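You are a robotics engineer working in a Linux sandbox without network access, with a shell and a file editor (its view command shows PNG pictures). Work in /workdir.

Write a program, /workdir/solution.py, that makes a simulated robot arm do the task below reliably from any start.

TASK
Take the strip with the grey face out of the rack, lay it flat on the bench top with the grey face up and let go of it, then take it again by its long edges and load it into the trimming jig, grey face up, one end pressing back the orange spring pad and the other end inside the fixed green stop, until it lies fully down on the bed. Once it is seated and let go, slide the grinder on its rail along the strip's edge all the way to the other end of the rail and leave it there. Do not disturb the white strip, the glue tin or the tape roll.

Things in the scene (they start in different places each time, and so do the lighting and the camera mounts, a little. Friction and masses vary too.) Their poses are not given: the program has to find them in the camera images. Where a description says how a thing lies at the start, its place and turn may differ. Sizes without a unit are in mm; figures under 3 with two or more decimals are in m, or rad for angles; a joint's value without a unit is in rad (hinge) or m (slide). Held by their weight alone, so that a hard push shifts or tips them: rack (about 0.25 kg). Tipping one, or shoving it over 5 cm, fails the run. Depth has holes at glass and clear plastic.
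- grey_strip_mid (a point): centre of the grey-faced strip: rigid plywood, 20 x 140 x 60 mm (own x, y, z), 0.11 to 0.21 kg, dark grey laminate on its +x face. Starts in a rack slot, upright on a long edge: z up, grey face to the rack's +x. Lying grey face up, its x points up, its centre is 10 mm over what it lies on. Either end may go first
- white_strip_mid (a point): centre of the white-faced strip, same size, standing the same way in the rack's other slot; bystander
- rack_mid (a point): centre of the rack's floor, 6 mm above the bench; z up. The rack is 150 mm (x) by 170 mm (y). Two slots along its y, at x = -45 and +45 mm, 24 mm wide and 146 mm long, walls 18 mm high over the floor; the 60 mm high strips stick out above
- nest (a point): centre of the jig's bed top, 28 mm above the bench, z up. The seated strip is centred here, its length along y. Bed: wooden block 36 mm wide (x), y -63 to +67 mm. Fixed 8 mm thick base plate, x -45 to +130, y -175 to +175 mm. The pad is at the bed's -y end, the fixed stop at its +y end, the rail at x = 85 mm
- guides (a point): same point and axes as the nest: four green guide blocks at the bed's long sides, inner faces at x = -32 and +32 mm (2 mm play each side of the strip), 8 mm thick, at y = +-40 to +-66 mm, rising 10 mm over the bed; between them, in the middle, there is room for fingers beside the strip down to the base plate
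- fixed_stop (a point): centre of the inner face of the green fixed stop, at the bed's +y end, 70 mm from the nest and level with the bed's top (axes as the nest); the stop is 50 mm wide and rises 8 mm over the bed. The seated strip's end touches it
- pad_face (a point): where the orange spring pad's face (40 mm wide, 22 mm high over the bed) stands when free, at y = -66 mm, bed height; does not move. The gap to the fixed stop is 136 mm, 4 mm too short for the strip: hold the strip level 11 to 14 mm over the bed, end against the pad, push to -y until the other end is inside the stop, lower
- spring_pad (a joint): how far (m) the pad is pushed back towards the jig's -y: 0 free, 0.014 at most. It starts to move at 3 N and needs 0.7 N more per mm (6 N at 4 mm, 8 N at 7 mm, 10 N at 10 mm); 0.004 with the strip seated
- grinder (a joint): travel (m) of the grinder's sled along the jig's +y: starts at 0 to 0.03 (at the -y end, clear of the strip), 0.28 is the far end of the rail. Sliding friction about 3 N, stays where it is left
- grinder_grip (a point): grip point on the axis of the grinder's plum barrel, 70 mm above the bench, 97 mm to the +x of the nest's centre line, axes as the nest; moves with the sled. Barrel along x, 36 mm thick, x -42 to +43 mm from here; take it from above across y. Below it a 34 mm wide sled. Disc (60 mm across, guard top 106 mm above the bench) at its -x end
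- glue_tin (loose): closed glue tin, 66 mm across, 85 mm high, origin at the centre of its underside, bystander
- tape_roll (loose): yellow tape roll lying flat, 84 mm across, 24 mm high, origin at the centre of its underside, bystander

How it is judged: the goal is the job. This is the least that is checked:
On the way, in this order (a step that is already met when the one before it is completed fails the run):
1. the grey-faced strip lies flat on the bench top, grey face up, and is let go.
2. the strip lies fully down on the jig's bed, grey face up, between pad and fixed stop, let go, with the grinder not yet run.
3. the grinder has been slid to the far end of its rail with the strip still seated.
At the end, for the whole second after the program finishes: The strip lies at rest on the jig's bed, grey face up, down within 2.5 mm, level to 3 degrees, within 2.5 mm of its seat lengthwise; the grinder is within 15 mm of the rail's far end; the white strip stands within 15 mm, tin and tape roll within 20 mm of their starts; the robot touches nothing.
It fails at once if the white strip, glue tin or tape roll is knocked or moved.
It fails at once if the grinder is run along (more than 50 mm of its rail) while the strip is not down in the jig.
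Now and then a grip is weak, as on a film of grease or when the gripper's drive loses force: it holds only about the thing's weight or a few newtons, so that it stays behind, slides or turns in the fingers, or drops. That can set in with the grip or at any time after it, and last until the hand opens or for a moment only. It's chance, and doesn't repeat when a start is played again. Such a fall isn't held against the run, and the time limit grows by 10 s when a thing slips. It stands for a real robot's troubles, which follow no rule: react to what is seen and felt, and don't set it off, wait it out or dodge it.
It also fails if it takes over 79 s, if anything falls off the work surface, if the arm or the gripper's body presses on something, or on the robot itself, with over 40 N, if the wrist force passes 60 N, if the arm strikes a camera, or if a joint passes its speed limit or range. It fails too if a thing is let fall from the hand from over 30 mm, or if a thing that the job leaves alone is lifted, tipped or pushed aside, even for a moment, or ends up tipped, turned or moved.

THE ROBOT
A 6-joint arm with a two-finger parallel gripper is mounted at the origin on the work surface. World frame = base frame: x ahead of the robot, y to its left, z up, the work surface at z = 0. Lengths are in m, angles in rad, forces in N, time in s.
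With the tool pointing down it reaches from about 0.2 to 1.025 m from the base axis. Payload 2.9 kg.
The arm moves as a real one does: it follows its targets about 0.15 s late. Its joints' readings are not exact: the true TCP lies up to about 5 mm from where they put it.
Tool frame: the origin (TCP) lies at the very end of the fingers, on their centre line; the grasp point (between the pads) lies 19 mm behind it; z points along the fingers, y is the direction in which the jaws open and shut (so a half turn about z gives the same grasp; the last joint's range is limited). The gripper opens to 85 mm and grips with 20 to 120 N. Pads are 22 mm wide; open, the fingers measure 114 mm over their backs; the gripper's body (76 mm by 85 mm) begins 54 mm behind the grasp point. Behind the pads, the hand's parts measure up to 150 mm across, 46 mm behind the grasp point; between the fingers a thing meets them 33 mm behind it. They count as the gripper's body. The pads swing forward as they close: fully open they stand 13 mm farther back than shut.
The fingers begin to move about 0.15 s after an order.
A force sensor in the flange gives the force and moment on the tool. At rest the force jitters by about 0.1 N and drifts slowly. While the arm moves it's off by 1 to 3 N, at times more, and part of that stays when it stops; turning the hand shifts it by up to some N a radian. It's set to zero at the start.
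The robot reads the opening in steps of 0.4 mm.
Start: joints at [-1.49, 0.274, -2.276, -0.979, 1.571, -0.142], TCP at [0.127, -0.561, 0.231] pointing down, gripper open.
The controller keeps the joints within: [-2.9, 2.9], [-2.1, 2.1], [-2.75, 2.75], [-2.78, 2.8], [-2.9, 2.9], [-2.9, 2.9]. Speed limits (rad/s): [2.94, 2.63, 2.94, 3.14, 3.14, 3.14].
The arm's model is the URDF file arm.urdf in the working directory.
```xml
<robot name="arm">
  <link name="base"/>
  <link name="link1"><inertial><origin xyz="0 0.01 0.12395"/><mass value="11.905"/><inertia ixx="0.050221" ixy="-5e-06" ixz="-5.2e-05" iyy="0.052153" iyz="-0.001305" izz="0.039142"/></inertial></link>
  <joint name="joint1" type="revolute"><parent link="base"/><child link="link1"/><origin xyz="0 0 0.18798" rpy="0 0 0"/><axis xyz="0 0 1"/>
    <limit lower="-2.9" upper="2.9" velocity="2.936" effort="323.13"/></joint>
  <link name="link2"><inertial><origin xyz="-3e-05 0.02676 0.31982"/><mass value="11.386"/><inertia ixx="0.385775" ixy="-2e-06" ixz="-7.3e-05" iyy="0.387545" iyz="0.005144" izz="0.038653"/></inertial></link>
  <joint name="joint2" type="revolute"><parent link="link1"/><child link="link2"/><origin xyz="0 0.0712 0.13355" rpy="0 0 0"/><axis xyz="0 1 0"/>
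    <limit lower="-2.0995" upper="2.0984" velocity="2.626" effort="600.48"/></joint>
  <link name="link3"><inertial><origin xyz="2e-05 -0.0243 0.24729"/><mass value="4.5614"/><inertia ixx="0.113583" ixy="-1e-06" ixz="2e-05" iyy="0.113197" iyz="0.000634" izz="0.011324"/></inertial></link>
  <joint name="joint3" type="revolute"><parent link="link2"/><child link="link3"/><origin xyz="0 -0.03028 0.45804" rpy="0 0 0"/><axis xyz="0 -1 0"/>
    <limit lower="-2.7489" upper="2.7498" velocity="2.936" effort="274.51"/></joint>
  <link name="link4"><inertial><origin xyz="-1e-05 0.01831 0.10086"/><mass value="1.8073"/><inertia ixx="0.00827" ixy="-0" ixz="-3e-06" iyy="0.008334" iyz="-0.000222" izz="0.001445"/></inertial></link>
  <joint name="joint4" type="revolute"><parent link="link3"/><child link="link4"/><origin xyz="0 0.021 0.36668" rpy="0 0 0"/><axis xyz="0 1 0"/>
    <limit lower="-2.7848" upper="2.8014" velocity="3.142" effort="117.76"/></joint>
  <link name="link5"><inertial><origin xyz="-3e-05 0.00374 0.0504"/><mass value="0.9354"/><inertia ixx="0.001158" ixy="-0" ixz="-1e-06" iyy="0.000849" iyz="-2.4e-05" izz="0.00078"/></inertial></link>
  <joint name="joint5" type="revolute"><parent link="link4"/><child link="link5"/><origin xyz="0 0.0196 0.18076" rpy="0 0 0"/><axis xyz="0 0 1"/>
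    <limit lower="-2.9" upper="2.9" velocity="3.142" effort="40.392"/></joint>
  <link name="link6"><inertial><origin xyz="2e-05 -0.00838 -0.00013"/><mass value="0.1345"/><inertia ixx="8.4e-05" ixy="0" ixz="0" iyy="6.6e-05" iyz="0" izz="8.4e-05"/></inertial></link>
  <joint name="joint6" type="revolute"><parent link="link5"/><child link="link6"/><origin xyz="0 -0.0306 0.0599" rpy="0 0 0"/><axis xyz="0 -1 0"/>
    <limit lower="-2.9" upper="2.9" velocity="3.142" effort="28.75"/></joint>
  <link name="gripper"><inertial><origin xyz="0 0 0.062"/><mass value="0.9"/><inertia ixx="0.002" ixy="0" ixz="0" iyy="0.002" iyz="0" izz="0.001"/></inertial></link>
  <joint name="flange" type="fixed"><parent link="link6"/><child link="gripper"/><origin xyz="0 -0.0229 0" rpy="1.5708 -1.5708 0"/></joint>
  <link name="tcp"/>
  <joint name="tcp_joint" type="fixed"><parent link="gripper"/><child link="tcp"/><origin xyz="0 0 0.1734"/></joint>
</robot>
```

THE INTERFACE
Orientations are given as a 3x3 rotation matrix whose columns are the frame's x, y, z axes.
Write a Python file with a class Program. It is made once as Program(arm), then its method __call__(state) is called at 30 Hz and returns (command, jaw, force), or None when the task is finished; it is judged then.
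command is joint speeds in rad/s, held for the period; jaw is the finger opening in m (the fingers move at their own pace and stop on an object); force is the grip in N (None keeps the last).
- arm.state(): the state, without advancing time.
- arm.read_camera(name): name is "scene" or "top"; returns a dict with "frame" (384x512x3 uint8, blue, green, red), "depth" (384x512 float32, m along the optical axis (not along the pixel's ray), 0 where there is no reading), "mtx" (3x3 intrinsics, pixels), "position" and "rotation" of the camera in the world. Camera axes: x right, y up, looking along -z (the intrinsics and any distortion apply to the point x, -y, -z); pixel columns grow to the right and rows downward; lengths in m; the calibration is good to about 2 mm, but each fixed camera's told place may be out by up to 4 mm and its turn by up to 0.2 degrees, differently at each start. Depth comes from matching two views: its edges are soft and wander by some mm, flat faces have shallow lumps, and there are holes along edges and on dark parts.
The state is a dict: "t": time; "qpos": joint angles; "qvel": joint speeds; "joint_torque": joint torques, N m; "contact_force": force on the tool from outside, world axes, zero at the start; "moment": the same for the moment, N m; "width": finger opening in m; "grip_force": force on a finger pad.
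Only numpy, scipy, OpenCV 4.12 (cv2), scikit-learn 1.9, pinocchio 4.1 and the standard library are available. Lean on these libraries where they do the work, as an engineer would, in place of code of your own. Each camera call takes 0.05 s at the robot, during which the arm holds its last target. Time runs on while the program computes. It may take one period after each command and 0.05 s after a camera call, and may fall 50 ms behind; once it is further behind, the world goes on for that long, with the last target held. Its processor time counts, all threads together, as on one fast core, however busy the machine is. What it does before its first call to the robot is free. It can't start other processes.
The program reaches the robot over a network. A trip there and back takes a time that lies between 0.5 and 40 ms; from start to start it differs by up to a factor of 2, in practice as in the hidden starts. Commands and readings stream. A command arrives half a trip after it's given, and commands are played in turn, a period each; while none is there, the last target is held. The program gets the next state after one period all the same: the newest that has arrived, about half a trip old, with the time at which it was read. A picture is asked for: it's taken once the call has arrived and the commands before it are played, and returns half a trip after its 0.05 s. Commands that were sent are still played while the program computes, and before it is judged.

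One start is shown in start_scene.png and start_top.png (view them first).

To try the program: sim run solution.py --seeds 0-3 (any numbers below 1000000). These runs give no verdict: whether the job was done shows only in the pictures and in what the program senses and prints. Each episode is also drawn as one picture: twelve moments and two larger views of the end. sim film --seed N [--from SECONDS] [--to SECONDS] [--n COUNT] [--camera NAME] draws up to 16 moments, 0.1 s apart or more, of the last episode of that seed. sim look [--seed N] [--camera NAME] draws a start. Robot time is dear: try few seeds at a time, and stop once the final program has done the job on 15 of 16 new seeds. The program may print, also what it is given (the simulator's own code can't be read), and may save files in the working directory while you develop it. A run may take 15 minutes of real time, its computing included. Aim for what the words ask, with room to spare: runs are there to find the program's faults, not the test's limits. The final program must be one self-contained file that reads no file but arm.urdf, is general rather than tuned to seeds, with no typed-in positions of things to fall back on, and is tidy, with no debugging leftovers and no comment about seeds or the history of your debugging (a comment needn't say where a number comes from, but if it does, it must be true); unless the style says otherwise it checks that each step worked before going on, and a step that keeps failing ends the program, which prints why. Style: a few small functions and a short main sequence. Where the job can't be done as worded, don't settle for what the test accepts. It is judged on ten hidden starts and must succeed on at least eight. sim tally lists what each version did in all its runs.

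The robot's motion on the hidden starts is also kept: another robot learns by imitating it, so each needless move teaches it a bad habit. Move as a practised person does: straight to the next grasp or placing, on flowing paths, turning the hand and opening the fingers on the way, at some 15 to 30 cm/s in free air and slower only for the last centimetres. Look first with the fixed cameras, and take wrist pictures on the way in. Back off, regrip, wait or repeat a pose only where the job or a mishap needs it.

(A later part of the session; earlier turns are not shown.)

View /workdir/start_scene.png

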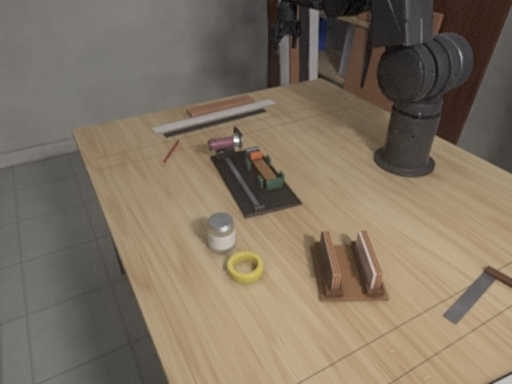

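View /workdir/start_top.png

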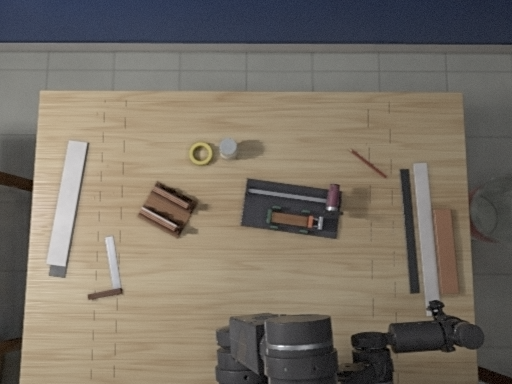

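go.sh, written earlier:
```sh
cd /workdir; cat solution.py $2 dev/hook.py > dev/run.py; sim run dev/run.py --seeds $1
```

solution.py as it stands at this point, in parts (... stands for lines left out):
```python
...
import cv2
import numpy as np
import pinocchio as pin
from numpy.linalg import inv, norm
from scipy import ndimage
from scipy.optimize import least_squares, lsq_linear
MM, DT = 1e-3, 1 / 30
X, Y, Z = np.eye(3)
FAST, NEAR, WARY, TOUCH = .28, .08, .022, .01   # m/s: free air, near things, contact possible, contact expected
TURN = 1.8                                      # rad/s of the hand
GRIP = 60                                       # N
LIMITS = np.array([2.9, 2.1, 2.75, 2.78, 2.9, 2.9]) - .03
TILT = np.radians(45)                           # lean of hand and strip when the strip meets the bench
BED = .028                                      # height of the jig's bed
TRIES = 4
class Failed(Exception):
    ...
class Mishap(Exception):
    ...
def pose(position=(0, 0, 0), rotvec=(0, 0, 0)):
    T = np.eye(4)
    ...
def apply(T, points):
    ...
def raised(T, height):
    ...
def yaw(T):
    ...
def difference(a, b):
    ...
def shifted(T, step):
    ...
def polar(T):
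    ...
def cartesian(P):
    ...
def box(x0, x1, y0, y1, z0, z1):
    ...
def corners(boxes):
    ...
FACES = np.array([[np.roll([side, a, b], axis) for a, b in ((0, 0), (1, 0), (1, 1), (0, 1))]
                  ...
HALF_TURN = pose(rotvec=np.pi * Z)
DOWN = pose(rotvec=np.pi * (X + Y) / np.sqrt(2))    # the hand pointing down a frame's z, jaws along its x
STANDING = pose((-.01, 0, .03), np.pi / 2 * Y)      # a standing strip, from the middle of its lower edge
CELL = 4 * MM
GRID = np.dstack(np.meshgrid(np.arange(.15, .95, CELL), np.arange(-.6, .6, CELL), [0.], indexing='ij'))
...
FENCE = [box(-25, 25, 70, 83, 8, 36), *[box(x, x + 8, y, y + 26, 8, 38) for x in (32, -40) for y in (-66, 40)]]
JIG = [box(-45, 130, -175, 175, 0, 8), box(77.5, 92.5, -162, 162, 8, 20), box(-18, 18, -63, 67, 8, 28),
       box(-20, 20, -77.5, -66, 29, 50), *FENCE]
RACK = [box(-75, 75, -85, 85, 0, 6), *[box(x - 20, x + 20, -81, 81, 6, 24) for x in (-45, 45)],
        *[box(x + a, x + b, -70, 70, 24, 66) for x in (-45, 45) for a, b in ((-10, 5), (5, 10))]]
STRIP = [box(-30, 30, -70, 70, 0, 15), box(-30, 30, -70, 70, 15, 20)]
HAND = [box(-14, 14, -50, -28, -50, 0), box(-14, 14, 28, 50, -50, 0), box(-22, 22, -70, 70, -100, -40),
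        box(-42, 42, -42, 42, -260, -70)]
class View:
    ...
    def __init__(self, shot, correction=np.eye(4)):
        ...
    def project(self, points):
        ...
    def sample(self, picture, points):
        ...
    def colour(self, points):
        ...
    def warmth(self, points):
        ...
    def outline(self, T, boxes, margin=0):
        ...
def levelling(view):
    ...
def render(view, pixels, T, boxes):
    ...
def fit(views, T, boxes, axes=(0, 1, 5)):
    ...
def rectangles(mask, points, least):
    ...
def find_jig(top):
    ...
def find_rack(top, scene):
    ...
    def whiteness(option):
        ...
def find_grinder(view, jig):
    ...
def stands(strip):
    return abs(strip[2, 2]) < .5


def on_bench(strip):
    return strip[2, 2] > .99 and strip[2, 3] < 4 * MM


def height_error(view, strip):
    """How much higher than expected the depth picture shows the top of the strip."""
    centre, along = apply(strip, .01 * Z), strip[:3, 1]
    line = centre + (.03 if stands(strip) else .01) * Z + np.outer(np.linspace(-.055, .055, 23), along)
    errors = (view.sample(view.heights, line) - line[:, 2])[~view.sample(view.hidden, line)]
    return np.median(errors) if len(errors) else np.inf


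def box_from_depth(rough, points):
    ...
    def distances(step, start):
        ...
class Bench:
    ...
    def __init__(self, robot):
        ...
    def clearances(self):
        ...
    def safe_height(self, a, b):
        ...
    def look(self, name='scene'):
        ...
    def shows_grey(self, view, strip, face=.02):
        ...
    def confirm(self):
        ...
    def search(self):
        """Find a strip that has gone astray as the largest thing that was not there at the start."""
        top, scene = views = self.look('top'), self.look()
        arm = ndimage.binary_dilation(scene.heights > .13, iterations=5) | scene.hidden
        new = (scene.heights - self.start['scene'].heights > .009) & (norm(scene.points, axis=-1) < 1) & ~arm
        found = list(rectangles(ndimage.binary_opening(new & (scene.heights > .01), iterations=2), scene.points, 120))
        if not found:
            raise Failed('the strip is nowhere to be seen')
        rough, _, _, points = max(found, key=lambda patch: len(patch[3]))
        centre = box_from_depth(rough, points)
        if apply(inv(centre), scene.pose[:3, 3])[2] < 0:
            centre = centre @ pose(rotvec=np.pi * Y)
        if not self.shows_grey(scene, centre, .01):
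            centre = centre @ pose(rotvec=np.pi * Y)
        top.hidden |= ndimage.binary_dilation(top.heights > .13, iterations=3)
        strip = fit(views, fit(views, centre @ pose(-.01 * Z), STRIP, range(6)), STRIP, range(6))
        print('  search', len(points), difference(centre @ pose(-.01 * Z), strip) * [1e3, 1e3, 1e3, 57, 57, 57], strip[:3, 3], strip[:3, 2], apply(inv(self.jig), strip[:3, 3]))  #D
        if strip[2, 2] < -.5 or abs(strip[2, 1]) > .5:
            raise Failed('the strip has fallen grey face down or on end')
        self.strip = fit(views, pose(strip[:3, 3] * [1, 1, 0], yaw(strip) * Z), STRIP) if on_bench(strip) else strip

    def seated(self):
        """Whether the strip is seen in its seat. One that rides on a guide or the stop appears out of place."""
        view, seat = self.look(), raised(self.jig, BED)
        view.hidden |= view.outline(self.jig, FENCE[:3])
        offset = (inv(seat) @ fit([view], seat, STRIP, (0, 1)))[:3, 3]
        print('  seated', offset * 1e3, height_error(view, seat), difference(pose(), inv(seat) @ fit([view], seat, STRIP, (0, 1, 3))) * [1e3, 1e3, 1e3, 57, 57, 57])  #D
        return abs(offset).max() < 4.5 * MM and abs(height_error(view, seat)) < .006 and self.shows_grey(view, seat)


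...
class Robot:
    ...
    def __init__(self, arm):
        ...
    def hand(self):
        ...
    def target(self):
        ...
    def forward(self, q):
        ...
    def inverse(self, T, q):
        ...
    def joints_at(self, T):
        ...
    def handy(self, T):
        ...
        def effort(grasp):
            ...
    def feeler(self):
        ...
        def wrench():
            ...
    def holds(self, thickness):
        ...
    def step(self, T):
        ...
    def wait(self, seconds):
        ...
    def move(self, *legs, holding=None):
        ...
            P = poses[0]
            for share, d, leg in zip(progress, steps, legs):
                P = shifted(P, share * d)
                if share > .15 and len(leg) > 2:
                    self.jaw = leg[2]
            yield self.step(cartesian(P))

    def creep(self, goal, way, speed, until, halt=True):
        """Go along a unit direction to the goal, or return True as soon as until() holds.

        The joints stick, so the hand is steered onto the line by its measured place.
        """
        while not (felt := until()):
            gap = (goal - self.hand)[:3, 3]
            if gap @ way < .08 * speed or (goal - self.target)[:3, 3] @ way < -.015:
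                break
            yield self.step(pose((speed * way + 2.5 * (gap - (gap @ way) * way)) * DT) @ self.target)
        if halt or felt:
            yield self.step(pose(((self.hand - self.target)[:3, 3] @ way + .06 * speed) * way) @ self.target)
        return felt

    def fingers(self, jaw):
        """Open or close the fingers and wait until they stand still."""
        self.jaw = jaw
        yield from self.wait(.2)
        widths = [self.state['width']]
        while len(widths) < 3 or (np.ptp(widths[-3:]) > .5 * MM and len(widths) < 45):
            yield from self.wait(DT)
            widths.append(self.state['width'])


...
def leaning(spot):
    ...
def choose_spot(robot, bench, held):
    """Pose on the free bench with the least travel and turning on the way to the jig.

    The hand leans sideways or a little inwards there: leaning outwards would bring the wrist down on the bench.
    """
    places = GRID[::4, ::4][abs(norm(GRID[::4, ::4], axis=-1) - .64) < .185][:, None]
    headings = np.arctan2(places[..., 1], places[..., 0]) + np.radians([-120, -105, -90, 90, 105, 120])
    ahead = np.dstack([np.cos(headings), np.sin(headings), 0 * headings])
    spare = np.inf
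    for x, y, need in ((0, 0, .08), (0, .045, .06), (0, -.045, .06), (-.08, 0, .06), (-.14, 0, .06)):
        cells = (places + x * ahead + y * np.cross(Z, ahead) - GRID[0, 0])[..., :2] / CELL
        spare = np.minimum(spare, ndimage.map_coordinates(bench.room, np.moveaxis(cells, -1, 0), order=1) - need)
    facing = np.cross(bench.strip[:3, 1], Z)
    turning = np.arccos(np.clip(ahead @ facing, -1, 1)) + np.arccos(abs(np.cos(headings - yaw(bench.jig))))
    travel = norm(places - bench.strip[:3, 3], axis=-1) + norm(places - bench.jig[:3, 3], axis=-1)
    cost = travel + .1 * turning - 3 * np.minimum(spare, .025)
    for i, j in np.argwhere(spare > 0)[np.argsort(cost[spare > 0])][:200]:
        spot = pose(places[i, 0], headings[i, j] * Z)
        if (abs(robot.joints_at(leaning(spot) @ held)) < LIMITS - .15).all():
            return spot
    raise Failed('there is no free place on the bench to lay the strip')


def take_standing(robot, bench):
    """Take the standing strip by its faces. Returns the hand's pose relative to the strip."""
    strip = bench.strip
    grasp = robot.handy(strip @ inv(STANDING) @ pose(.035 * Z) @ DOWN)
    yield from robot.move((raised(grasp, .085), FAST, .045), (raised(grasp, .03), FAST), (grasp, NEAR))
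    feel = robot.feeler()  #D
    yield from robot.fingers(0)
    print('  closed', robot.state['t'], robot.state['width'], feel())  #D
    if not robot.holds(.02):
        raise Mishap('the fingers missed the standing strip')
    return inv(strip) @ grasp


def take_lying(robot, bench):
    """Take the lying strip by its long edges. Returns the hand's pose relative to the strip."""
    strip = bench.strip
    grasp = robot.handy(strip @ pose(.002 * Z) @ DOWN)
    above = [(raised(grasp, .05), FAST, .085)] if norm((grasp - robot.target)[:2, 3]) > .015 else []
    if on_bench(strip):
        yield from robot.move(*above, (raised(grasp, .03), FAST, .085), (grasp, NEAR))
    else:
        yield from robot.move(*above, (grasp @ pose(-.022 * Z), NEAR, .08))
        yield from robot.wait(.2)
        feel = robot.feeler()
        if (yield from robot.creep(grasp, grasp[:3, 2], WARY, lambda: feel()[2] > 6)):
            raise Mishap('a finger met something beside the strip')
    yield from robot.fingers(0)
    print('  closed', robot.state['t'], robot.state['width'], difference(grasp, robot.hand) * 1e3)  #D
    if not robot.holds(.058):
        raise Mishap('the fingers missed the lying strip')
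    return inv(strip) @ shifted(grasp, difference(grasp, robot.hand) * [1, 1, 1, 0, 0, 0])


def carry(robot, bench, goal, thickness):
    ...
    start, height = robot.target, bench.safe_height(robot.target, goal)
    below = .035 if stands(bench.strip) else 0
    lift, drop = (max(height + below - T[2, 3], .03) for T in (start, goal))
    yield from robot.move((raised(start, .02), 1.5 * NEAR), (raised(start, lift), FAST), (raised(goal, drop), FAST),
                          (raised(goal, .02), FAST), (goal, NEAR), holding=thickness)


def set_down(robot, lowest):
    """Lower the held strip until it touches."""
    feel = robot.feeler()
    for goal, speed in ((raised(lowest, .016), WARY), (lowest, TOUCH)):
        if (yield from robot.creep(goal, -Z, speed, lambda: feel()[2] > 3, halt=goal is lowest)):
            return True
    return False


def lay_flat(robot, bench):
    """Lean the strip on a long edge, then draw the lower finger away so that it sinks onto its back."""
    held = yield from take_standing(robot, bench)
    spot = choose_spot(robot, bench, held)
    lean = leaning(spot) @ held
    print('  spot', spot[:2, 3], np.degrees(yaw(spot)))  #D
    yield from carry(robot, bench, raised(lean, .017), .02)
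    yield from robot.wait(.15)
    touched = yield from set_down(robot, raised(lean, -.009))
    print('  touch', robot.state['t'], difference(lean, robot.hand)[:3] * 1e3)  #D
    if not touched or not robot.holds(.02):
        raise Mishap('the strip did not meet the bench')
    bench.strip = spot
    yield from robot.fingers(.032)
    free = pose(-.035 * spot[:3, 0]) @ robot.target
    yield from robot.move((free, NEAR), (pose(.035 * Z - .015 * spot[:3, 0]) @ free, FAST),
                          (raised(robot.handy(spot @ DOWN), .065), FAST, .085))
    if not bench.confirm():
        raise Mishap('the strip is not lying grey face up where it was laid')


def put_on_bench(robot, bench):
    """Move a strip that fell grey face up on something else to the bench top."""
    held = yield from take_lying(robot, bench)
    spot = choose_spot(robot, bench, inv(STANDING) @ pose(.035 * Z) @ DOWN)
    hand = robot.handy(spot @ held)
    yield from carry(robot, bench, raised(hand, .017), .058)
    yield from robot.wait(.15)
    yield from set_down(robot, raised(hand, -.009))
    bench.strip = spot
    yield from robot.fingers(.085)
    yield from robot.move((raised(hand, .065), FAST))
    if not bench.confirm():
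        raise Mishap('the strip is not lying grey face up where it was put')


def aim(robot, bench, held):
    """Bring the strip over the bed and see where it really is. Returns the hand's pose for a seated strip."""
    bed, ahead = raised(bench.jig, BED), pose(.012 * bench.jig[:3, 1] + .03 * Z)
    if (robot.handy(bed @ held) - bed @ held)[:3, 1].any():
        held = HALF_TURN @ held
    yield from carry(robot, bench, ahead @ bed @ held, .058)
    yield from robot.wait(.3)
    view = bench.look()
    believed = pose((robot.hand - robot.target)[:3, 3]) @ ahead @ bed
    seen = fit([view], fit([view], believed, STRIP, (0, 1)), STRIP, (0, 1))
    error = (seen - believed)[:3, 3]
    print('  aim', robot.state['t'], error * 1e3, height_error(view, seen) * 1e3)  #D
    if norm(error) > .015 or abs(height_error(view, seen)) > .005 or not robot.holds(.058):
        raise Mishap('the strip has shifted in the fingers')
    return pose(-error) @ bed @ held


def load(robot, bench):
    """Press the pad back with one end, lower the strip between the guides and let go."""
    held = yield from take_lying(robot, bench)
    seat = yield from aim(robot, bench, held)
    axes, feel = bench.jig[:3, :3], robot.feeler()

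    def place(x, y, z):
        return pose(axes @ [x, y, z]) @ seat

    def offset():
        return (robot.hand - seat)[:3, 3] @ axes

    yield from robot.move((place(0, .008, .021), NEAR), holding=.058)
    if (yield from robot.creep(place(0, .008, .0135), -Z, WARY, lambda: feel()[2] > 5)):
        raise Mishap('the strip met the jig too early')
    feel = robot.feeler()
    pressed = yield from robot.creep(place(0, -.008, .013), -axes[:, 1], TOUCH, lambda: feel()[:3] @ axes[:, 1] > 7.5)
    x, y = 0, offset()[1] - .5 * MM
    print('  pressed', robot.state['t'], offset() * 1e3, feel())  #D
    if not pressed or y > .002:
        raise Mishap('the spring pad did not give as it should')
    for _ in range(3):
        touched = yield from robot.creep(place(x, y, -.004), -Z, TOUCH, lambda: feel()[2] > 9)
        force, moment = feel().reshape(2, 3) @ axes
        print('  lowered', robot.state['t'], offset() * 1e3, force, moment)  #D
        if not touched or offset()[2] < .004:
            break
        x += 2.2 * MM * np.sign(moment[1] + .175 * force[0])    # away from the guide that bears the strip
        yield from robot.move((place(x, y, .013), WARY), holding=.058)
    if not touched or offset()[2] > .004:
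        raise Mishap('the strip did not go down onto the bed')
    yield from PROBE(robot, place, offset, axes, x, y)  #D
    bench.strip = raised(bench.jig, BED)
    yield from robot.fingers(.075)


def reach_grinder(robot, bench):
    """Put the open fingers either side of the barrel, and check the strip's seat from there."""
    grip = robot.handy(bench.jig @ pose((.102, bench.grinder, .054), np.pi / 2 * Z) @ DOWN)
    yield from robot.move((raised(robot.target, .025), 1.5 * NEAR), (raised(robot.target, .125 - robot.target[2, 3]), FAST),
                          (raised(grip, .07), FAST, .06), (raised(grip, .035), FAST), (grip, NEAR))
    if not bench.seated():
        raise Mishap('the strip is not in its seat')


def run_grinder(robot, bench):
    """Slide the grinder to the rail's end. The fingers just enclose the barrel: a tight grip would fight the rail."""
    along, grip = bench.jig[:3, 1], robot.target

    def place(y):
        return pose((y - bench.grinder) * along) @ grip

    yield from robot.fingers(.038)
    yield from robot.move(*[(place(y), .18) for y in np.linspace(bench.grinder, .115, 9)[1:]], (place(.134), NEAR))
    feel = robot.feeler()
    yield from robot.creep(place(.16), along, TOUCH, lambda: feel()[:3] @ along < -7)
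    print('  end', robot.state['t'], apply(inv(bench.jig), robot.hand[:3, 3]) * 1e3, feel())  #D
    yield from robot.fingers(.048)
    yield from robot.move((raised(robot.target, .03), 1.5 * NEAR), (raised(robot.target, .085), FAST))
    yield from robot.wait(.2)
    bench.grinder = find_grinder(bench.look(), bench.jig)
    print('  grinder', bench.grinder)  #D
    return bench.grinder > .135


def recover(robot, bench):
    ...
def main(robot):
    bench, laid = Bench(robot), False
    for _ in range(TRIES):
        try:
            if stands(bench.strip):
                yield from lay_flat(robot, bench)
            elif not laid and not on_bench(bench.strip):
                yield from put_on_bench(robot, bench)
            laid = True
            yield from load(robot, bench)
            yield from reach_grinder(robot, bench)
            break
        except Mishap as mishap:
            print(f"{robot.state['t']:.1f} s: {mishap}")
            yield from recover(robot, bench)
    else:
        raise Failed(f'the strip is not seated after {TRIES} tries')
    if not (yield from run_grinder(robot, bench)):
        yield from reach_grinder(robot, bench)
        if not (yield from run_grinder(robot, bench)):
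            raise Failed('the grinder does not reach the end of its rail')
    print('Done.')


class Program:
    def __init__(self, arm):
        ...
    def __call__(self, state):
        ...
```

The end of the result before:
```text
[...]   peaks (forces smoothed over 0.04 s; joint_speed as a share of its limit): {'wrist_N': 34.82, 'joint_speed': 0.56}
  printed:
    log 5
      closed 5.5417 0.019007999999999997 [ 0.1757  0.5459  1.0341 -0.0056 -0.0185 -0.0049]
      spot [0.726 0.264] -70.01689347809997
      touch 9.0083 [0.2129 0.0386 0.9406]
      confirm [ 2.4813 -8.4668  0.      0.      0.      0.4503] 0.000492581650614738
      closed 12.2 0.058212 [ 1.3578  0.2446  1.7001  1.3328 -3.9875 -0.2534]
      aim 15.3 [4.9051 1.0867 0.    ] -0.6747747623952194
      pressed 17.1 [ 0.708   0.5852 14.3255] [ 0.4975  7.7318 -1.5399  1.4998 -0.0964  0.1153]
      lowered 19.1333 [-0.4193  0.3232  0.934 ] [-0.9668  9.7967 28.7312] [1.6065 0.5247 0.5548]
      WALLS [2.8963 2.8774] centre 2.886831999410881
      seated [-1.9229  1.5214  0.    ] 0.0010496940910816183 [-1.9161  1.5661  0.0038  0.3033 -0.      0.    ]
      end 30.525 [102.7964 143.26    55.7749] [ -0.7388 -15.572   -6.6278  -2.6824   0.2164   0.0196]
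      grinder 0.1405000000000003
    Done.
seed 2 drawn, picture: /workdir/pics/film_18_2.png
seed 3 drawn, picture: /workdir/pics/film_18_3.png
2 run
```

```bash
cd /workdir; cat > dev/probe.py <<'E'

def PROBE(robot, place, offset, axes, x, y):
    yield from robot.move((place(x,y,.004),WARY)); yield from robot.wait(.4)
    r=[];feel=robot.feeler()
    for s in (1,-1):
        yield from robot.creep(place(x+s*.007,y,.004),s*axes[:,0],.005,lambda: s*(feel()[:3]@axes[:,0])<-6)
        r.append(offset()[0]*1e3)
    print('  WALLS',np.array(r),'centre',np.mean(r))
    yield from robot.creep(place(np.mean(r)/1e3,y,.004),axes[:,0],.005,lambda:False)
    feel=robot.feeler()
    yield from robot.creep(place(np.mean(r)/1e3,y,-.004),-Z,TOUCH,lambda: feel()[2]>9)
E
bash dev/go.sh 4-9 dev/probe.py
```

View /workdir/pics/film_18_3.png

```text
seed 4: ran (33.08 s, 0.25 s of it while the program computed)
  peaks (forces smoothed over 0.04 s; joint_speed as a share of its limit): {'wrist_N': 34.47, 'joint_speed': 0.75}
  printed:
    log 9
      closed 5.7667 0.019007999999999997 [-0.6208  0.6927 -1.5483  0.0203  0.0301  0.0028]
      spot [0.518 0.04 ] -115.58437826536218
      touch 9.5667 [-0.2828 -0.1779  0.8858]
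      confirm [ 0.0818 -1.4525  0.      0.     -0.     -0.7891] 0.0008027325570583374
      closed 12.725 0.058212 [ 1.0753 -0.0212  1.4849 -0.1405 -4.1322  0.4835]
      aim 15.0917 [ 1.6769 -0.2074  0.    ] 0.11140801921002974
      pressed 16.9833 [ 0.178  -0.1412 14.5058] [-2.7209  7.7472 -1.4589  1.542   0.593  -0.01  ]
      lowered 19.1833 [-0.6066  0.6417 -0.1263] [ 4.6092 12.208  28.3218] [ 2.1612 -0.4208  0.8086]
      WALLS [ 2.716  -0.6696] centre 1.0232198461316322
      seated [0.1937 3.0043 0.    ] 0.000750758171081542 [ 0.1935  2.9276  0.0041  0.1119 -0.      0.    ]
      end 30.3167 [102.302  144.5131  53.4501] [  0.444  -12.7576  14.4351  -2.603    0.0567   0.0005]
      grinder 0.1430000000000003
    Done.
seed 5: ran (33.92 s, 0.5 s of it while the program computed)
  peaks (forces smoothed over 0.04 s; joint_speed as a share of its limit): {'wrist_N': 36.46, 'joint_speed': 0.56}
  printed:
    log 7
      closed 6.3083 0.019007999999999997 [-0.0989  0.5349  0.7828 -0.0135  0.1603  0.1145]
      spot [0.534 0.088] -80.64210497800737
      touch 10.4417 [ 0.3426 -0.3338  1.1704]
      confirm [ 0.5926 -2.953   0.      0.     -0.     -0.3561] -0.001888411566615105
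      closed 13.6 0.058212 [ 1.2194  0.0779  1.7137  0.2247 -4.5391 -0.2387]
      aim 15.9667 [4.6701 1.5184 0.    ] -1.0556445817530014
      pressed 17.9333 [ 0.8714 -2.4129 14.8868] [-0.0698  7.7868 -2.9291  1.7654  0.0126  0.1328]
      lowered 20.1 [-0.7239 -1.6105  0.1163] [ 3.5858 10.9452 30.6872] [ 1.9987 -0.3502  0.8467]
      WALLS [ 2.9286 -0.7892] centre 1.069675838506895
      seated [1.4285 3.7585 0.    ] -0.00011485028266906838 [ 1.4573  3.0581  0.0174  0.4918 -0.      0.    ]
      end 31.1583 [102.2198 144.0467  54.8427] [  3.8357 -14.7977  -7.5623  -2.6467  -0.6805   0.1225]
      grinder 0.1430000000000003
    Done.
seed 6: stopped at 50.08 s: the force at the wrist passed 60 N (50.08 s, 0.32 s of it while the program computed)
  peaks (forces smoothed over 0.04 s; joint_speed as a share of its limit): {'wrist_N': 61.38, 'joint_speed': 0.54}
  printed:
    log 8
      closed 5.8667 0.019007999999999997 [-1.4576 -0.9105  1.8772 -0.0587  0.2902  0.0679]
      spot [0.678 0.328] -64.1834259284554
      touch 9.7 [ 0.4096 -0.158   0.4651]
      confirm [11.6765 -6.9701  0.      0.      0.      1.0009] 0.000245339721441272
      closed 12.9 0.058212 [ 1.484   0.3592  1.8314  1.7968 -4.2783 -0.3092]
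      aim 16.2 [ 6.9081 11.7897  0.    ] 0.07965452873659462
    The strip has shifted in the fingers.
      confirm [ 2.9785 -6.0324  0.      0.     -0.     -1.1884] 0.0013405713438987762
      closed 23.7 0.058212 [ 1.358   0.3518  1.656   1.5851 -3.9722 -0.221 ]
      aim 27.0 [ 6.9433 12.3423  0.    ] -3.279518545061033
    The strip has shifted in the fingers.
      confirm [ 2.8866 -5.9813  0.      0.     -0.     -0.5301] 0.0011947821080684692
      closed 34.5333 0.058212 [ 1.2991  0.5403  1.6812  1.5821 -4.071   0.9837]
    35.1 s: the strip slipped out of the fingers
      confirm [ 0.0111 -3.7217  0.      0.     -0.     -0.767 ] 0.0009609996527433426
      closed 38.1 0.058212 [ 1.4173  0.2592  1.8323  1.5525 -4.0168 -0.2721]
      aim 41.3667 [ 6.3712 11.0393  0.    ] -1.8205049569753606
      pressed 43.4 [ 1.2986 -1.3531 15.0302] [ 4.2571  8.0406 -0.5024  1.49   -0.6726  0.2511]
      lowered 45.3667 [-0.5986 -1.424   1.5283] [28.6961  6.7968 13.1264] [ 1.076  -5.3507  1.3814]
      WALLS [ 2.8033 -0.224 ] centre 1.2896725461703218
seed 7: ran (33.92 s, 0.33 s of it while the program computed)
  peaks (forces smoothed over 0.04 s; joint_speed as a share of its limit): {'wrist_N': 30.54, 'joint_speed': 0.56}
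  printed:
    log 6
      closed 6.3083 0.019007999999999997 [-0.4104 -0.6766 -1.1896 -0.0294  0.0175  0.0039]
      spot [0.518 0.12 ] -76.95692329899052
      touch 10.3083 [ 0.3671 -0.261   1.1714]
      confirm [-1.151  -6.3773  0.      0.     -0.     -0.7018] -0.0011688745394349102
      closed 13.4667 0.058212 [ 1.331   0.1265  1.8017  0.3741 -4.8958 -0.4757]
      aim 15.7667 [ 0.5673 -1.8141  0.    ] -0.6821120393386004
      pressed 17.5917 [ 0.7219 -0.3599 14.5705] [-2.2185  8.0653 -0.3847  1.5119  0.3486 -0.0864]
      lowered 19.6917 [-0.7688  0.7576  0.2387] [ 8.4859  9.1466 23.2221] [ 1.5689 -1.4855 -0.4473]
      WALLS [ 3.2239 -0.7575] centre 1.2331877402322635
      seated [1.9636 2.6522 0.    ] 0.0025055636167526235 [ 1.9657  2.661   0.0012 -0.0259  0.     -0.    ]
      end 31.15 [102.743  143.7247  55.4245] [ -2.1255 -15.3634   6.5939  -2.7973   0.43    -0.0618]
      grinder 0.1420000000000003
    Done.
seed 8: ran (31.9 s, 0.25 s of it while the program computed)
  peaks (forces smoothed over 0.04 s; joint_speed as a share of its limit): {'wrist_N': 38.9, 'joint_speed': 0.56}
  printed:
    log 10
      closed 5.3667 0.019007999999999997 [-2.3863 -1.2221 11.3102 -0.1454  0.4483  0.0524]
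      spot [0.598 0.232] -68.79574551568554
      touch 9.1 [ 0.3339 -0.2121  0.5335]
      confirm [ 5.5222 -8.7781  0.      0.      0.      0.0229] -0.0017201495170593266
      closed 12.2917 0.058212 [ 1.2635  0.5396  1.6531  1.7581 -4.1237  0.0135]
      aim 14.8583 [ 4.7589 -0.6123  0.    ] -0.41069383035116647
      pressed 16.75 [ 0.3065 -1.4893 14.1824] [-0.5923  8.0114 -1.2728  1.5112  0.0369  0.111 ]
      lowered 18.7833 [ 0.3935 -2.1111  0.556 ] [-8.4976 10.853  32.583 ] [1.8178 2.0482 0.156 ]
      WALLS [ 2.9638 -0.0036] centre 1.4800933610476015
      seated [-0.0866  1.2468  0.    ] 0.0024876039922237386 [-0.0875  1.2444  0.0003 -0.0147  0.      0.    ]
      end 29.1417 [101.4035 144.0578  52.2217] [  4.8659 -16.0611   5.481   -2.9194  -0.7535   0.1602]
      grinder 0.1405000000000003
    Done.
seed 9: ran (32.67 s, 0.28 s of it while the program computed)
  peaks (forces smoothed over 0.04 s; joint_speed as a share of its limit): {'wrist_N': 32.09, 'joint_speed': 0.56}
  printed:
    log 11
      closed 5.4333 0.019007999999999997 [-4.734  -2.5719 13.6952 -0.4989  0.8962  0.048 ]
      spot [0.598 0.168] -74.30801146715828
      touch 9.2 [ 0.3081 -0.2345  0.8153]
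      confirm [ 4.0511 -3.2344  0.      0.     -0.     -0.1034] -2.6917532086372792e-05
      closed 12.3667 0.058212 [ 1.2793  0.1839  1.6393  0.5775 -4.2959  0.0191]
      aim 15.0 [4.9405 3.6992 0.    ] 1.0509700402255573
      pressed 16.8667 [ 0.4406 -0.0429 13.8773] [ 1.61    8.1291 -1.828   1.5955 -0.1819  0.1227]
      lowered 18.7667 [-0.0494 -0.4683  0.614 ] [-7.7095 10.4038 23.8769] [1.767  1.8804 0.0095]
      WALLS [ 3.1973 -0.7011] centre 1.2480906452836433
      seated [-0.9385 -0.2947  0.    ] 0.0006608035862445821 [-0.8694  1.3678 -0.0102 -0.9996 -0.      0.    ]
      end 29.9 [102.6387 142.9928  54.5129] [  4.7299 -13.864    2.6149  -2.5414  -0.8086   0.1402]
      grinder 0.1420000000000003
    Done.
seed 4 drawn, picture: /workdir/pics/film_24_4.png
seed 5 drawn, picture: /workdir/pics/film_24_5.png
seed 6 drawn, picture: /workdir/pics/film_24_6.png
seed 7 drawn, picture: /workdir/pics/film_24_7.png
seed 8 drawn, picture: /workdir/pics/film_24_8.png
seed 9 drawn, picture: /workdir/pics/film_24_9.png
6 run
```

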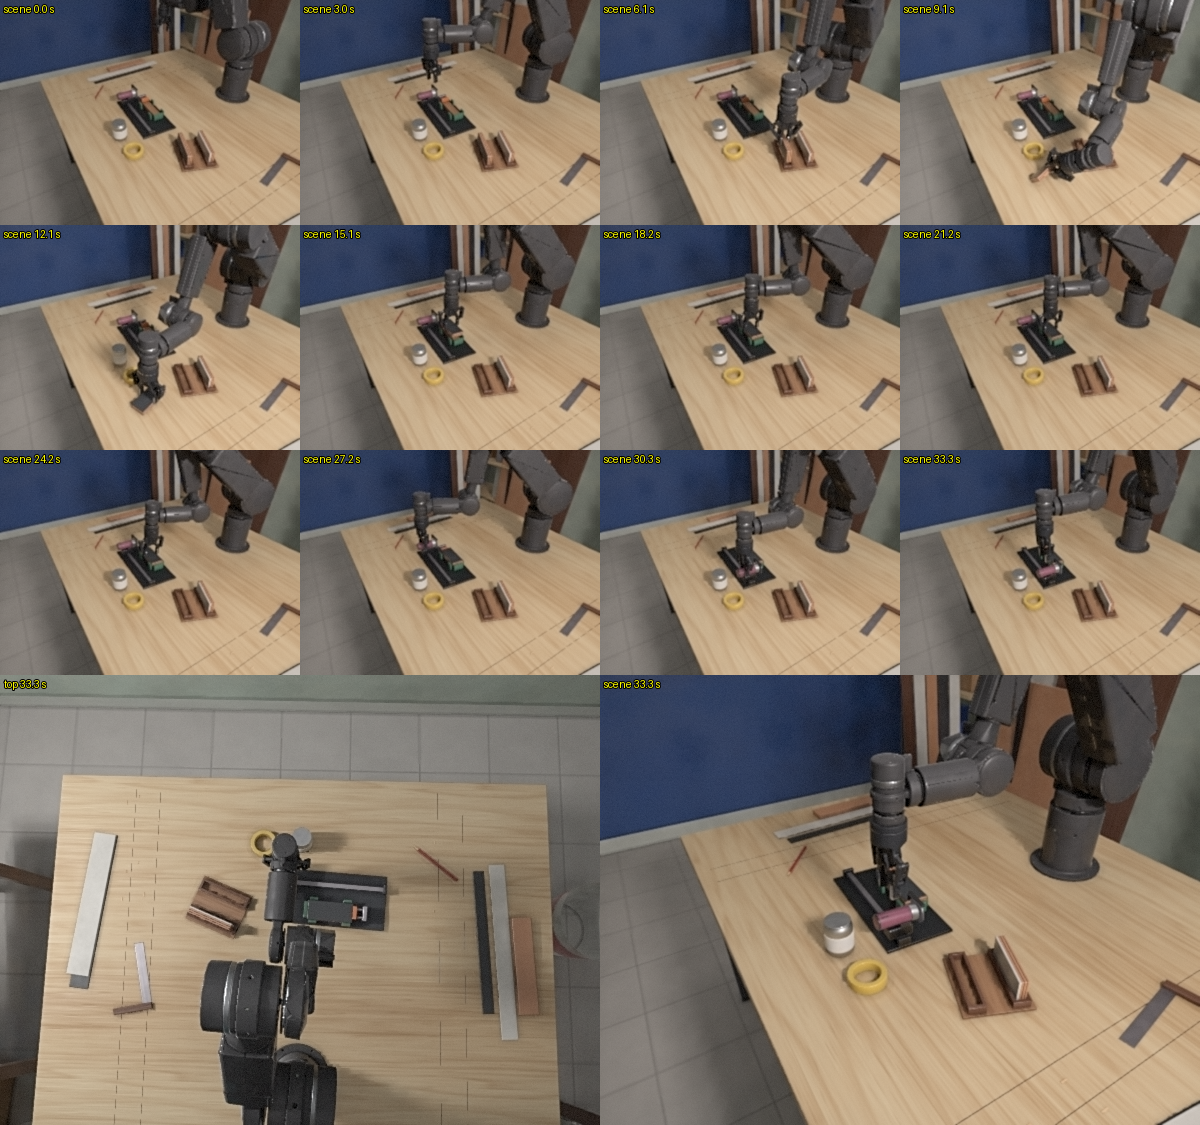

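```bash
cd /workdir; python - <<'E'
s=open('dev/src.py').read()
def rep(a,b):
    global s
    assert a in s,a
    s=s.replace(a,b)
def between(a,b,new):
    global s
    i=s.index(a);j=s.index(b,i);s=s[:i]+new+s[j:]
rep(".28, .08, .016, .01   # m/s: free air, near things, contact possible, contact expected",".28, .08, .017, .005  # m/s: free air, near things, contact possible, contact expected")
rep("TRIES = 4\n","LOOKS_LOWER = 1.7 * MM                          # bias of a strip's fitted height when it is seen against the jig\nTRIES = 4\n")
between("    def creep(","    def fingers(",'''    def creep(self, goal, way, force, beyond=0.):
        """Feel along a unit direction to the goal, or a little beyond. Returns whether the force was met.

        The joints stick, so the hand is steered onto the line by its measured place.
        """
        feel = self.feeler()
        while True:
            gap, lead = (goal - self.hand)[:3, 3], (self.target - self.hand)[:3, 3] @ way
            met = -feel()[:3] @ way > force or norm(feel()[:3]) > 20
            if met or gap @ way < MM - beyond or lead > .015:
                yield self.step(pose(-(lead + met * MM) * way) @ self.target)
                return met
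            speed = np.clip(3 * (gap @ way - 2 * MM), TOUCH, WARY) if beyond else WARY
            yield self.step(pose((speed * way + 2.5 * (gap - (gap @ way) * way)) * DT) @ self.target)

''')
rep('''        feel = robot.feeler()
        if (yield from robot.creep(grasp, grasp[:3, 2], WARY, lambda: feel()[2] > 6)):
            raise Mishap('a finger met something beside the strip')
''','''        if (yield from robot.creep(grasp, grasp[:3, 2], 5)):
            yield from robot.move((robot.hand @ pose(-.008 * Z), NEAR))     # the pads swing forward as they close
''')
between("def set_down","def lay_flat","")
rep("yield from set_down(robot, raised(lean, -.009))","yield from robot.creep(lean, -Z, 3, beyond=.012)")
rep("yield from set_down(robot, raised(hand, -.009))","yield from robot.creep(hand, -Z, 3, beyond=.009)")
rep("believed = pose((robot.hand - robot.target)[:3, 3]) @ ahead @ bed","believed = pose((robot.hand - robot.target)[:3, 3] - LOOKS_LOWER * Z) @ ahead @ bed")
rep("error * 1e3, height_error(view, seen) * 1e3","error * 1e3, height_error(view, raised(seen, LOOKS_LOWER)) * 1e3")
rep("norm(error) < .013 and abs(height_error(view, seen)) < .005","norm(error) < .018 and abs(height_error(view, raised(seen, LOOKS_LOWER))) < .0045")
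rep("(inv(seat) @ fit([view], seat, STRIP, (0, 1)))[:3, 3]","(inv(seat) @ fit([view], raised(seat, -LOOKS_LOWER), STRIP, (0, 1)))[:2, 3]")
between("    axes, feel = bench.jig","    yield from PROBE",'''    axes = bench.jig[:3, :3]

    def place(x, y, z):
        return pose(axes @ [x, y, z]) @ seat

    def offset():
        return (robot.hand - seat)[:3, 3] @ axes

    yield from robot.move((place(0, .01, .023), NEAR), holding=.058)
    if (yield from robot.creep(place(0, .01, .0125), -Z, 4)):
        raise Mishap('the strip met the jig too early')
    feel = robot.feeler()
    pressed = yield from robot.creep(place(0, -.002, .0125), -axes[:, 1], 8, beyond=.008)
    x, y = 0, offset()[1] - MM
    print('  pressed', robot.state['t'], offset() * 1e3, feel())  #D
    for _ in range(3):
        touched = yield from robot.creep(place(x, y, 0), -Z, 7, beyond=.005)
        force, moment = feel().reshape(2, 3) @ axes
        print('  lowered', robot.state['t'], offset() * 1e3, force, moment)  #D
        if not (pressed and touched) or offset()[2] < .004:
            break
        x += 2.2 * MM * np.sign(moment[1] + .18 * force[0])     # away from the guide that bears the strip
        yield from robot.move((place(x, y, .0125), WARY), holding=.058)
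    if not (pressed and touched) or offset()[2] > .004:
        raise Mishap('the strip did not go down between pad and stop')
''')
rep('''    if not bench.seated():
        raise Mishap('the strip is not in its seat')
''','')
rep(", and check the strip's seat from there",'')
rep("np.linspace(bench.grinder, .115, 9)[1:]], (place(.134), NEAR))","np.linspace(bench.grinder, .112, 9)[1:]], (place(.13), NEAR))")
rep("yield from robot.creep(place(.16), along, TOUCH, lambda: feel()[:3] @ along < -7)","yield from robot.creep(place(.145), along, 7, beyond=.012)")
rep("    feel = robot.feeler()\n    yield from robot.creep(place(.145)","    feel = robot.feeler()  #D\n    yield from robot.creep(place(.145)")
rep('''    if stands(bench.strip):
        yield from lay_flat''','''    if abs(apply(inv(bench.jig) @ bench.strip, [.07 * Y, -.07 * Y]) - BED * Z).clip(0) .__abs__().size and in_seat(bench.strip, bench.jig):
        yield from reach_grinder(robot, bench)
        return True
    if stands(bench.strip):
        yield from lay_flat''')
rep("abs(apply(inv(bench.jig) @ bench.strip, [.07 * Y, -.07 * Y]) - BED * Z).clip(0) .__abs__().size and ","")
rep('''    yield from load(robot, bench, seat)
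    yield from reach_grinder(robot, bench)
''','''    yield from load(robot, bench, seat)
    yield from reach_grinder(robot, bench)
    if not bench.seated():
        raise Mishap('the strip is not in its seat')
''')
rep('''def height_error(''','''def in_seat(strip, jig):
    ends = apply(inv(jig) @ strip, [.07 * Y, -.07 * Y])
    return abs(abs(ends) - [0, .07, BED]).max() < 3 * MM


def height_error(''')
rep('''        self.strip = fit(views, pose(strip[:3, 3] * [1, 1, 0], yaw(strip) * Z), STRIP) if on_bench(strip) else strip
''','''        if stands(strip):
            strip = pose(apply(strip, .01 * Z) - .03 * Z, np.arctan2(strip[1, 2], strip[0, 2]) * Z) @ STANDING
        elif on_bench(strip):
            strip = fit(views, pose(strip[:3, 3] * [1, 1, 0], yaw(strip) * Z), STRIP)
        self.strip = strip
''')
between("    facing = ","    turning","")
rep("np.arccos(np.clip(ahead @ facing, -1, 1)) + np.arccos(abs(np.cos(headings - yaw(bench.jig))))","np.arccos((ahead @ bench.strip[:3, 2]).clip(-1, 1)) + np.arccos(abs(np.cos(headings - yaw(bench.jig))))")
open('dev/src.py','w').write(s)
E
cat > dev/probe.py <<'E'

def PROBE(robot, place, offset, axes, x, y):
    yield from robot.move((place(x,y,.004),WARY)); yield from robot.wait(.4)
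    r=[];feel=robot.feeler()
    for s in (1,-1):
        while s*(feel()[:3]@axes[:,0])>-6 and s*offset()[0]<.006:
            gap=(place(x,y,.004)-robot.hand)[:3,3]; w=s*axes[:,0]
            yield robot.step(pose((.005*w+2.5*(gap-(gap@w)*w))*DT)@robot.target)
        r.append(offset()[0]*1e3)
        yield robot.step(pose((robot.hand-robot.target)[:3,3])@robot.target)
    print('  WALLS',np.array(r),'centre',np.mean(r))
    yield from robot.move((place(np.mean(r)/1e3,y,.004),WARY)); yield from robot.wait(.4)
    yield from robot.creep(place(np.mean(r)/1e3,y,0),-Z,7,.005)
E
bash dev/go.sh 6 dev/noprobe.py; bash dev/go.sh 10-11 dev/probe.py
```

```text
seed 6: ran (32.05 s, 0.37 s of it while the program computed)
  peaks (forces smoothed over 0.04 s; joint_speed as a share of its limit): {'wrist_N': 22.23, 'joint_speed': 0.56}
  printed:
    log 12
      closed 5.9167 0.019007999999999997 [-1.472  -0.212   1.6587 -0.0523  0.2955  0.068 ]
      spot [0.678 0.328] -64.1834259284554
    6.5 s: the strip slipped out of the fingers
      confirm [ 0.  0.  0. -0.  0.  0.] -0.003029942870140079
      closed 9.0833 0.019007999999999997 [-1.6634 -0.5746  1.2949 -0.0541  0.3431  0.0093]
      spot [0.678 0.328] -64.1834259284554
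      touch 12.9833 [ 0.3137 -0.0975  0.6055]
      confirm [11.8583 -7.2107  0.      0.      0.      1.1672] -0.00020837642252444916
      closed 16.1833 0.058212 [ 1.4912  0.3591  1.8376  1.8639 -4.2726 -0.339 ]
      aim 19.4833 [5.3862 9.5726 0.    ] -1.242430340027925
      pressed 22.05 [ 2.2113 -3.5018 15.2892] [-0.3795  8.2155  0.8114  1.5735  0.1235  0.0579]
      lowered 23.3167 [-0.5139 -4.2878  1.1647] [ 4.2903  9.4302 19.1318] [ 1.8641 -0.5682  0.6071]
      seated [-3.6517 -2.8852] 0.0014362041354179372 [-2.4178 -0.5672 -0.0027  0.7637 -0.      0.    ]
      end 29.2833 [102.6581 140.8994  55.4703] [  0.6154 -19.9228  -9.0736  -3.4004  -0.169    0.0937]
      grinder 0.1400000000000003
    Done.
seed 6 drawn, picture: /workdir/pics/film_25_6.png
1 run
seed 10: ran (58.23 s, 0.42 s of it while the program computed)
  peaks (forces smoothed over 0.04 s; joint_speed as a share of its limit): {'wrist_N': 31.49, 'joint_speed': 0.58}
  printed:
    log 14
      closed 5.4917 0.019007999999999997 [-0.8316  0.8399 -0.468   0.0545  0.0978 -0.0095]
      spot [0.374 0.264] -54.78240703180722
      touch 8.9583 [0.0356 0.0739 2.1142]
      confirm [ 4.1804 -4.7346  0.      0.     -0.     -1.7458] 0.001421100944280624
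      closed 12.1167 0.058212 [ 1.2193  0.6486  2.0163  2.3218 -4.9014  0.8184]
      aim 15.2833 [-2.0733 -8.9591  0.    ] 1.75787903205564
      pressed 18.45 [ 0.5093 -6.0167 12.7213] [ 0.753   7.9428  2.1268  1.4307 -0.1905 -0.0902]
      lowered 18.9167 [ 0.0498 -6.0396  7.7135] [-4.5808 10.7607 13.4422] [ 1.6902  0.328  -0.0874]
      lowered 20.1833 [-0.4119 -7.511   7.3528] [0.5458 9.2737 2.0026] [ 1.788  -0.0317 -0.0988]
      lowered 21.6167 [ 1.7214 -8.1969  8.4583] [-8.8577 11.3445 25.6544] [ 1.998   0.9311 -0.3126]
    22.0 s: the strip did not go down between pad and stop
      confirm [-23.9563 -33.5574   0.       0.       0.       7.907 ] -0.017972473036497832
      search 720 [ 0.9495  4.6874  3.9355 -1.0551  0.1933 -3.0871] [ 0.577  -0.1023  0.0389] [-0.0366  0.006   0.9993] [0.0056 0.0696 0.0389]
      closed 30.1917 0.05860799999999999 [ 0.6366  0.1848 -0.9196 -0.3078 -1.1229  0.063 ]
      confirm [-0.0942 -4.3517  0.      0.     -0.     -0.7716] 0.0019084396958351131
      closed 36.3833 0.05860799999999999 [ 0.6137 -0.4404  1.1975 -2.1519 -2.4679  0.5898]
      aim 38.5167 [-0.6275 -7.396   0.    ] 1.1719721231258502
      pressed 41.5417 [ 0.6035 -5.854  13.1672] [ 2.0379  8.2253  1.9108  1.3762 -0.3485  0.1725]
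      lowered 43.0083 [ 0.2291 -6.9669 -0.5718] [-7.1907 10.3676 16.1041] [1.8108 1.6876 0.0498]
      WALLS [ 0.3344 -2.6932] centre -1.1793793094052556
      seated [-2.0511 -1.2308] -0.00047853919863700967 [-1.0603  1.9673 -0.004  -0.3886 -0.     -0.    ]
      end 55.475 [100.5791 147.0786  51.4908] [ 0.8622 -7.348   3.9583 -1.3949 -0.1549  0.0741]
      grinder 0.1405000000000003
    Done.
seed 11: ran (35.18 s, 0.33 s of it while the program computed)
  peaks (forces smoothed over 0.04 s; joint_speed as a share of its limit): {'wrist_N': 22.35, 'joint_speed': 0.79}
  printed:
    log 13
      closed 5.75 0.019007999999999997 [ 0.5938 -0.7325  0.3747 -0.0665  0.0769 -0.0169]
      spot [0.454 0.04 ] -114.96491532054324
      touch 9.8167 [2.1749 0.101  0.7615]
      confirm [-0.0806 -3.3476  0.      0.      0.      0.4296] 0.0017632073909044262
      closed 12.975 0.058212 [ 1.2621 -0.0173  1.7386 -0.2363 -4.8273 -0.0994]
      aim 15.4417 [-0.1582 -5.7116  0.    ] 0.2072666030410314
      pressed 18.1667 [-0.2708 -4.0066 12.2524] [ 0.1584  8.1954  2.3184  1.4606 -0.0355  0.0649]
      lowered 19.5333 [ 0.3146 -5.1156 -0.1716] [-0.8597 12.2443 14.3327] [ 2.1801  0.3422 -0.0105]
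      WALLS [ 1.7823 -2.3025] centre -0.26011109163435286
      seated [-0.0689 -0.3672] 0.00017934706807136436 [ 1.7937  2.2952  0.0019  0.0586 -0.      0.    ]
      end 32.425 [102.2233 146.7947  54.2508] [ -1.5476  -9.7945 -10.3096  -1.3594   0.3003  -0.0204]
      grinder 0.1410000000000003
    Done.
seed 10 drawn, picture: /workdir/pics/film_27_10.png
seed 11 drawn, picture: /workdir/pics/film_27_11.png
2 run
```

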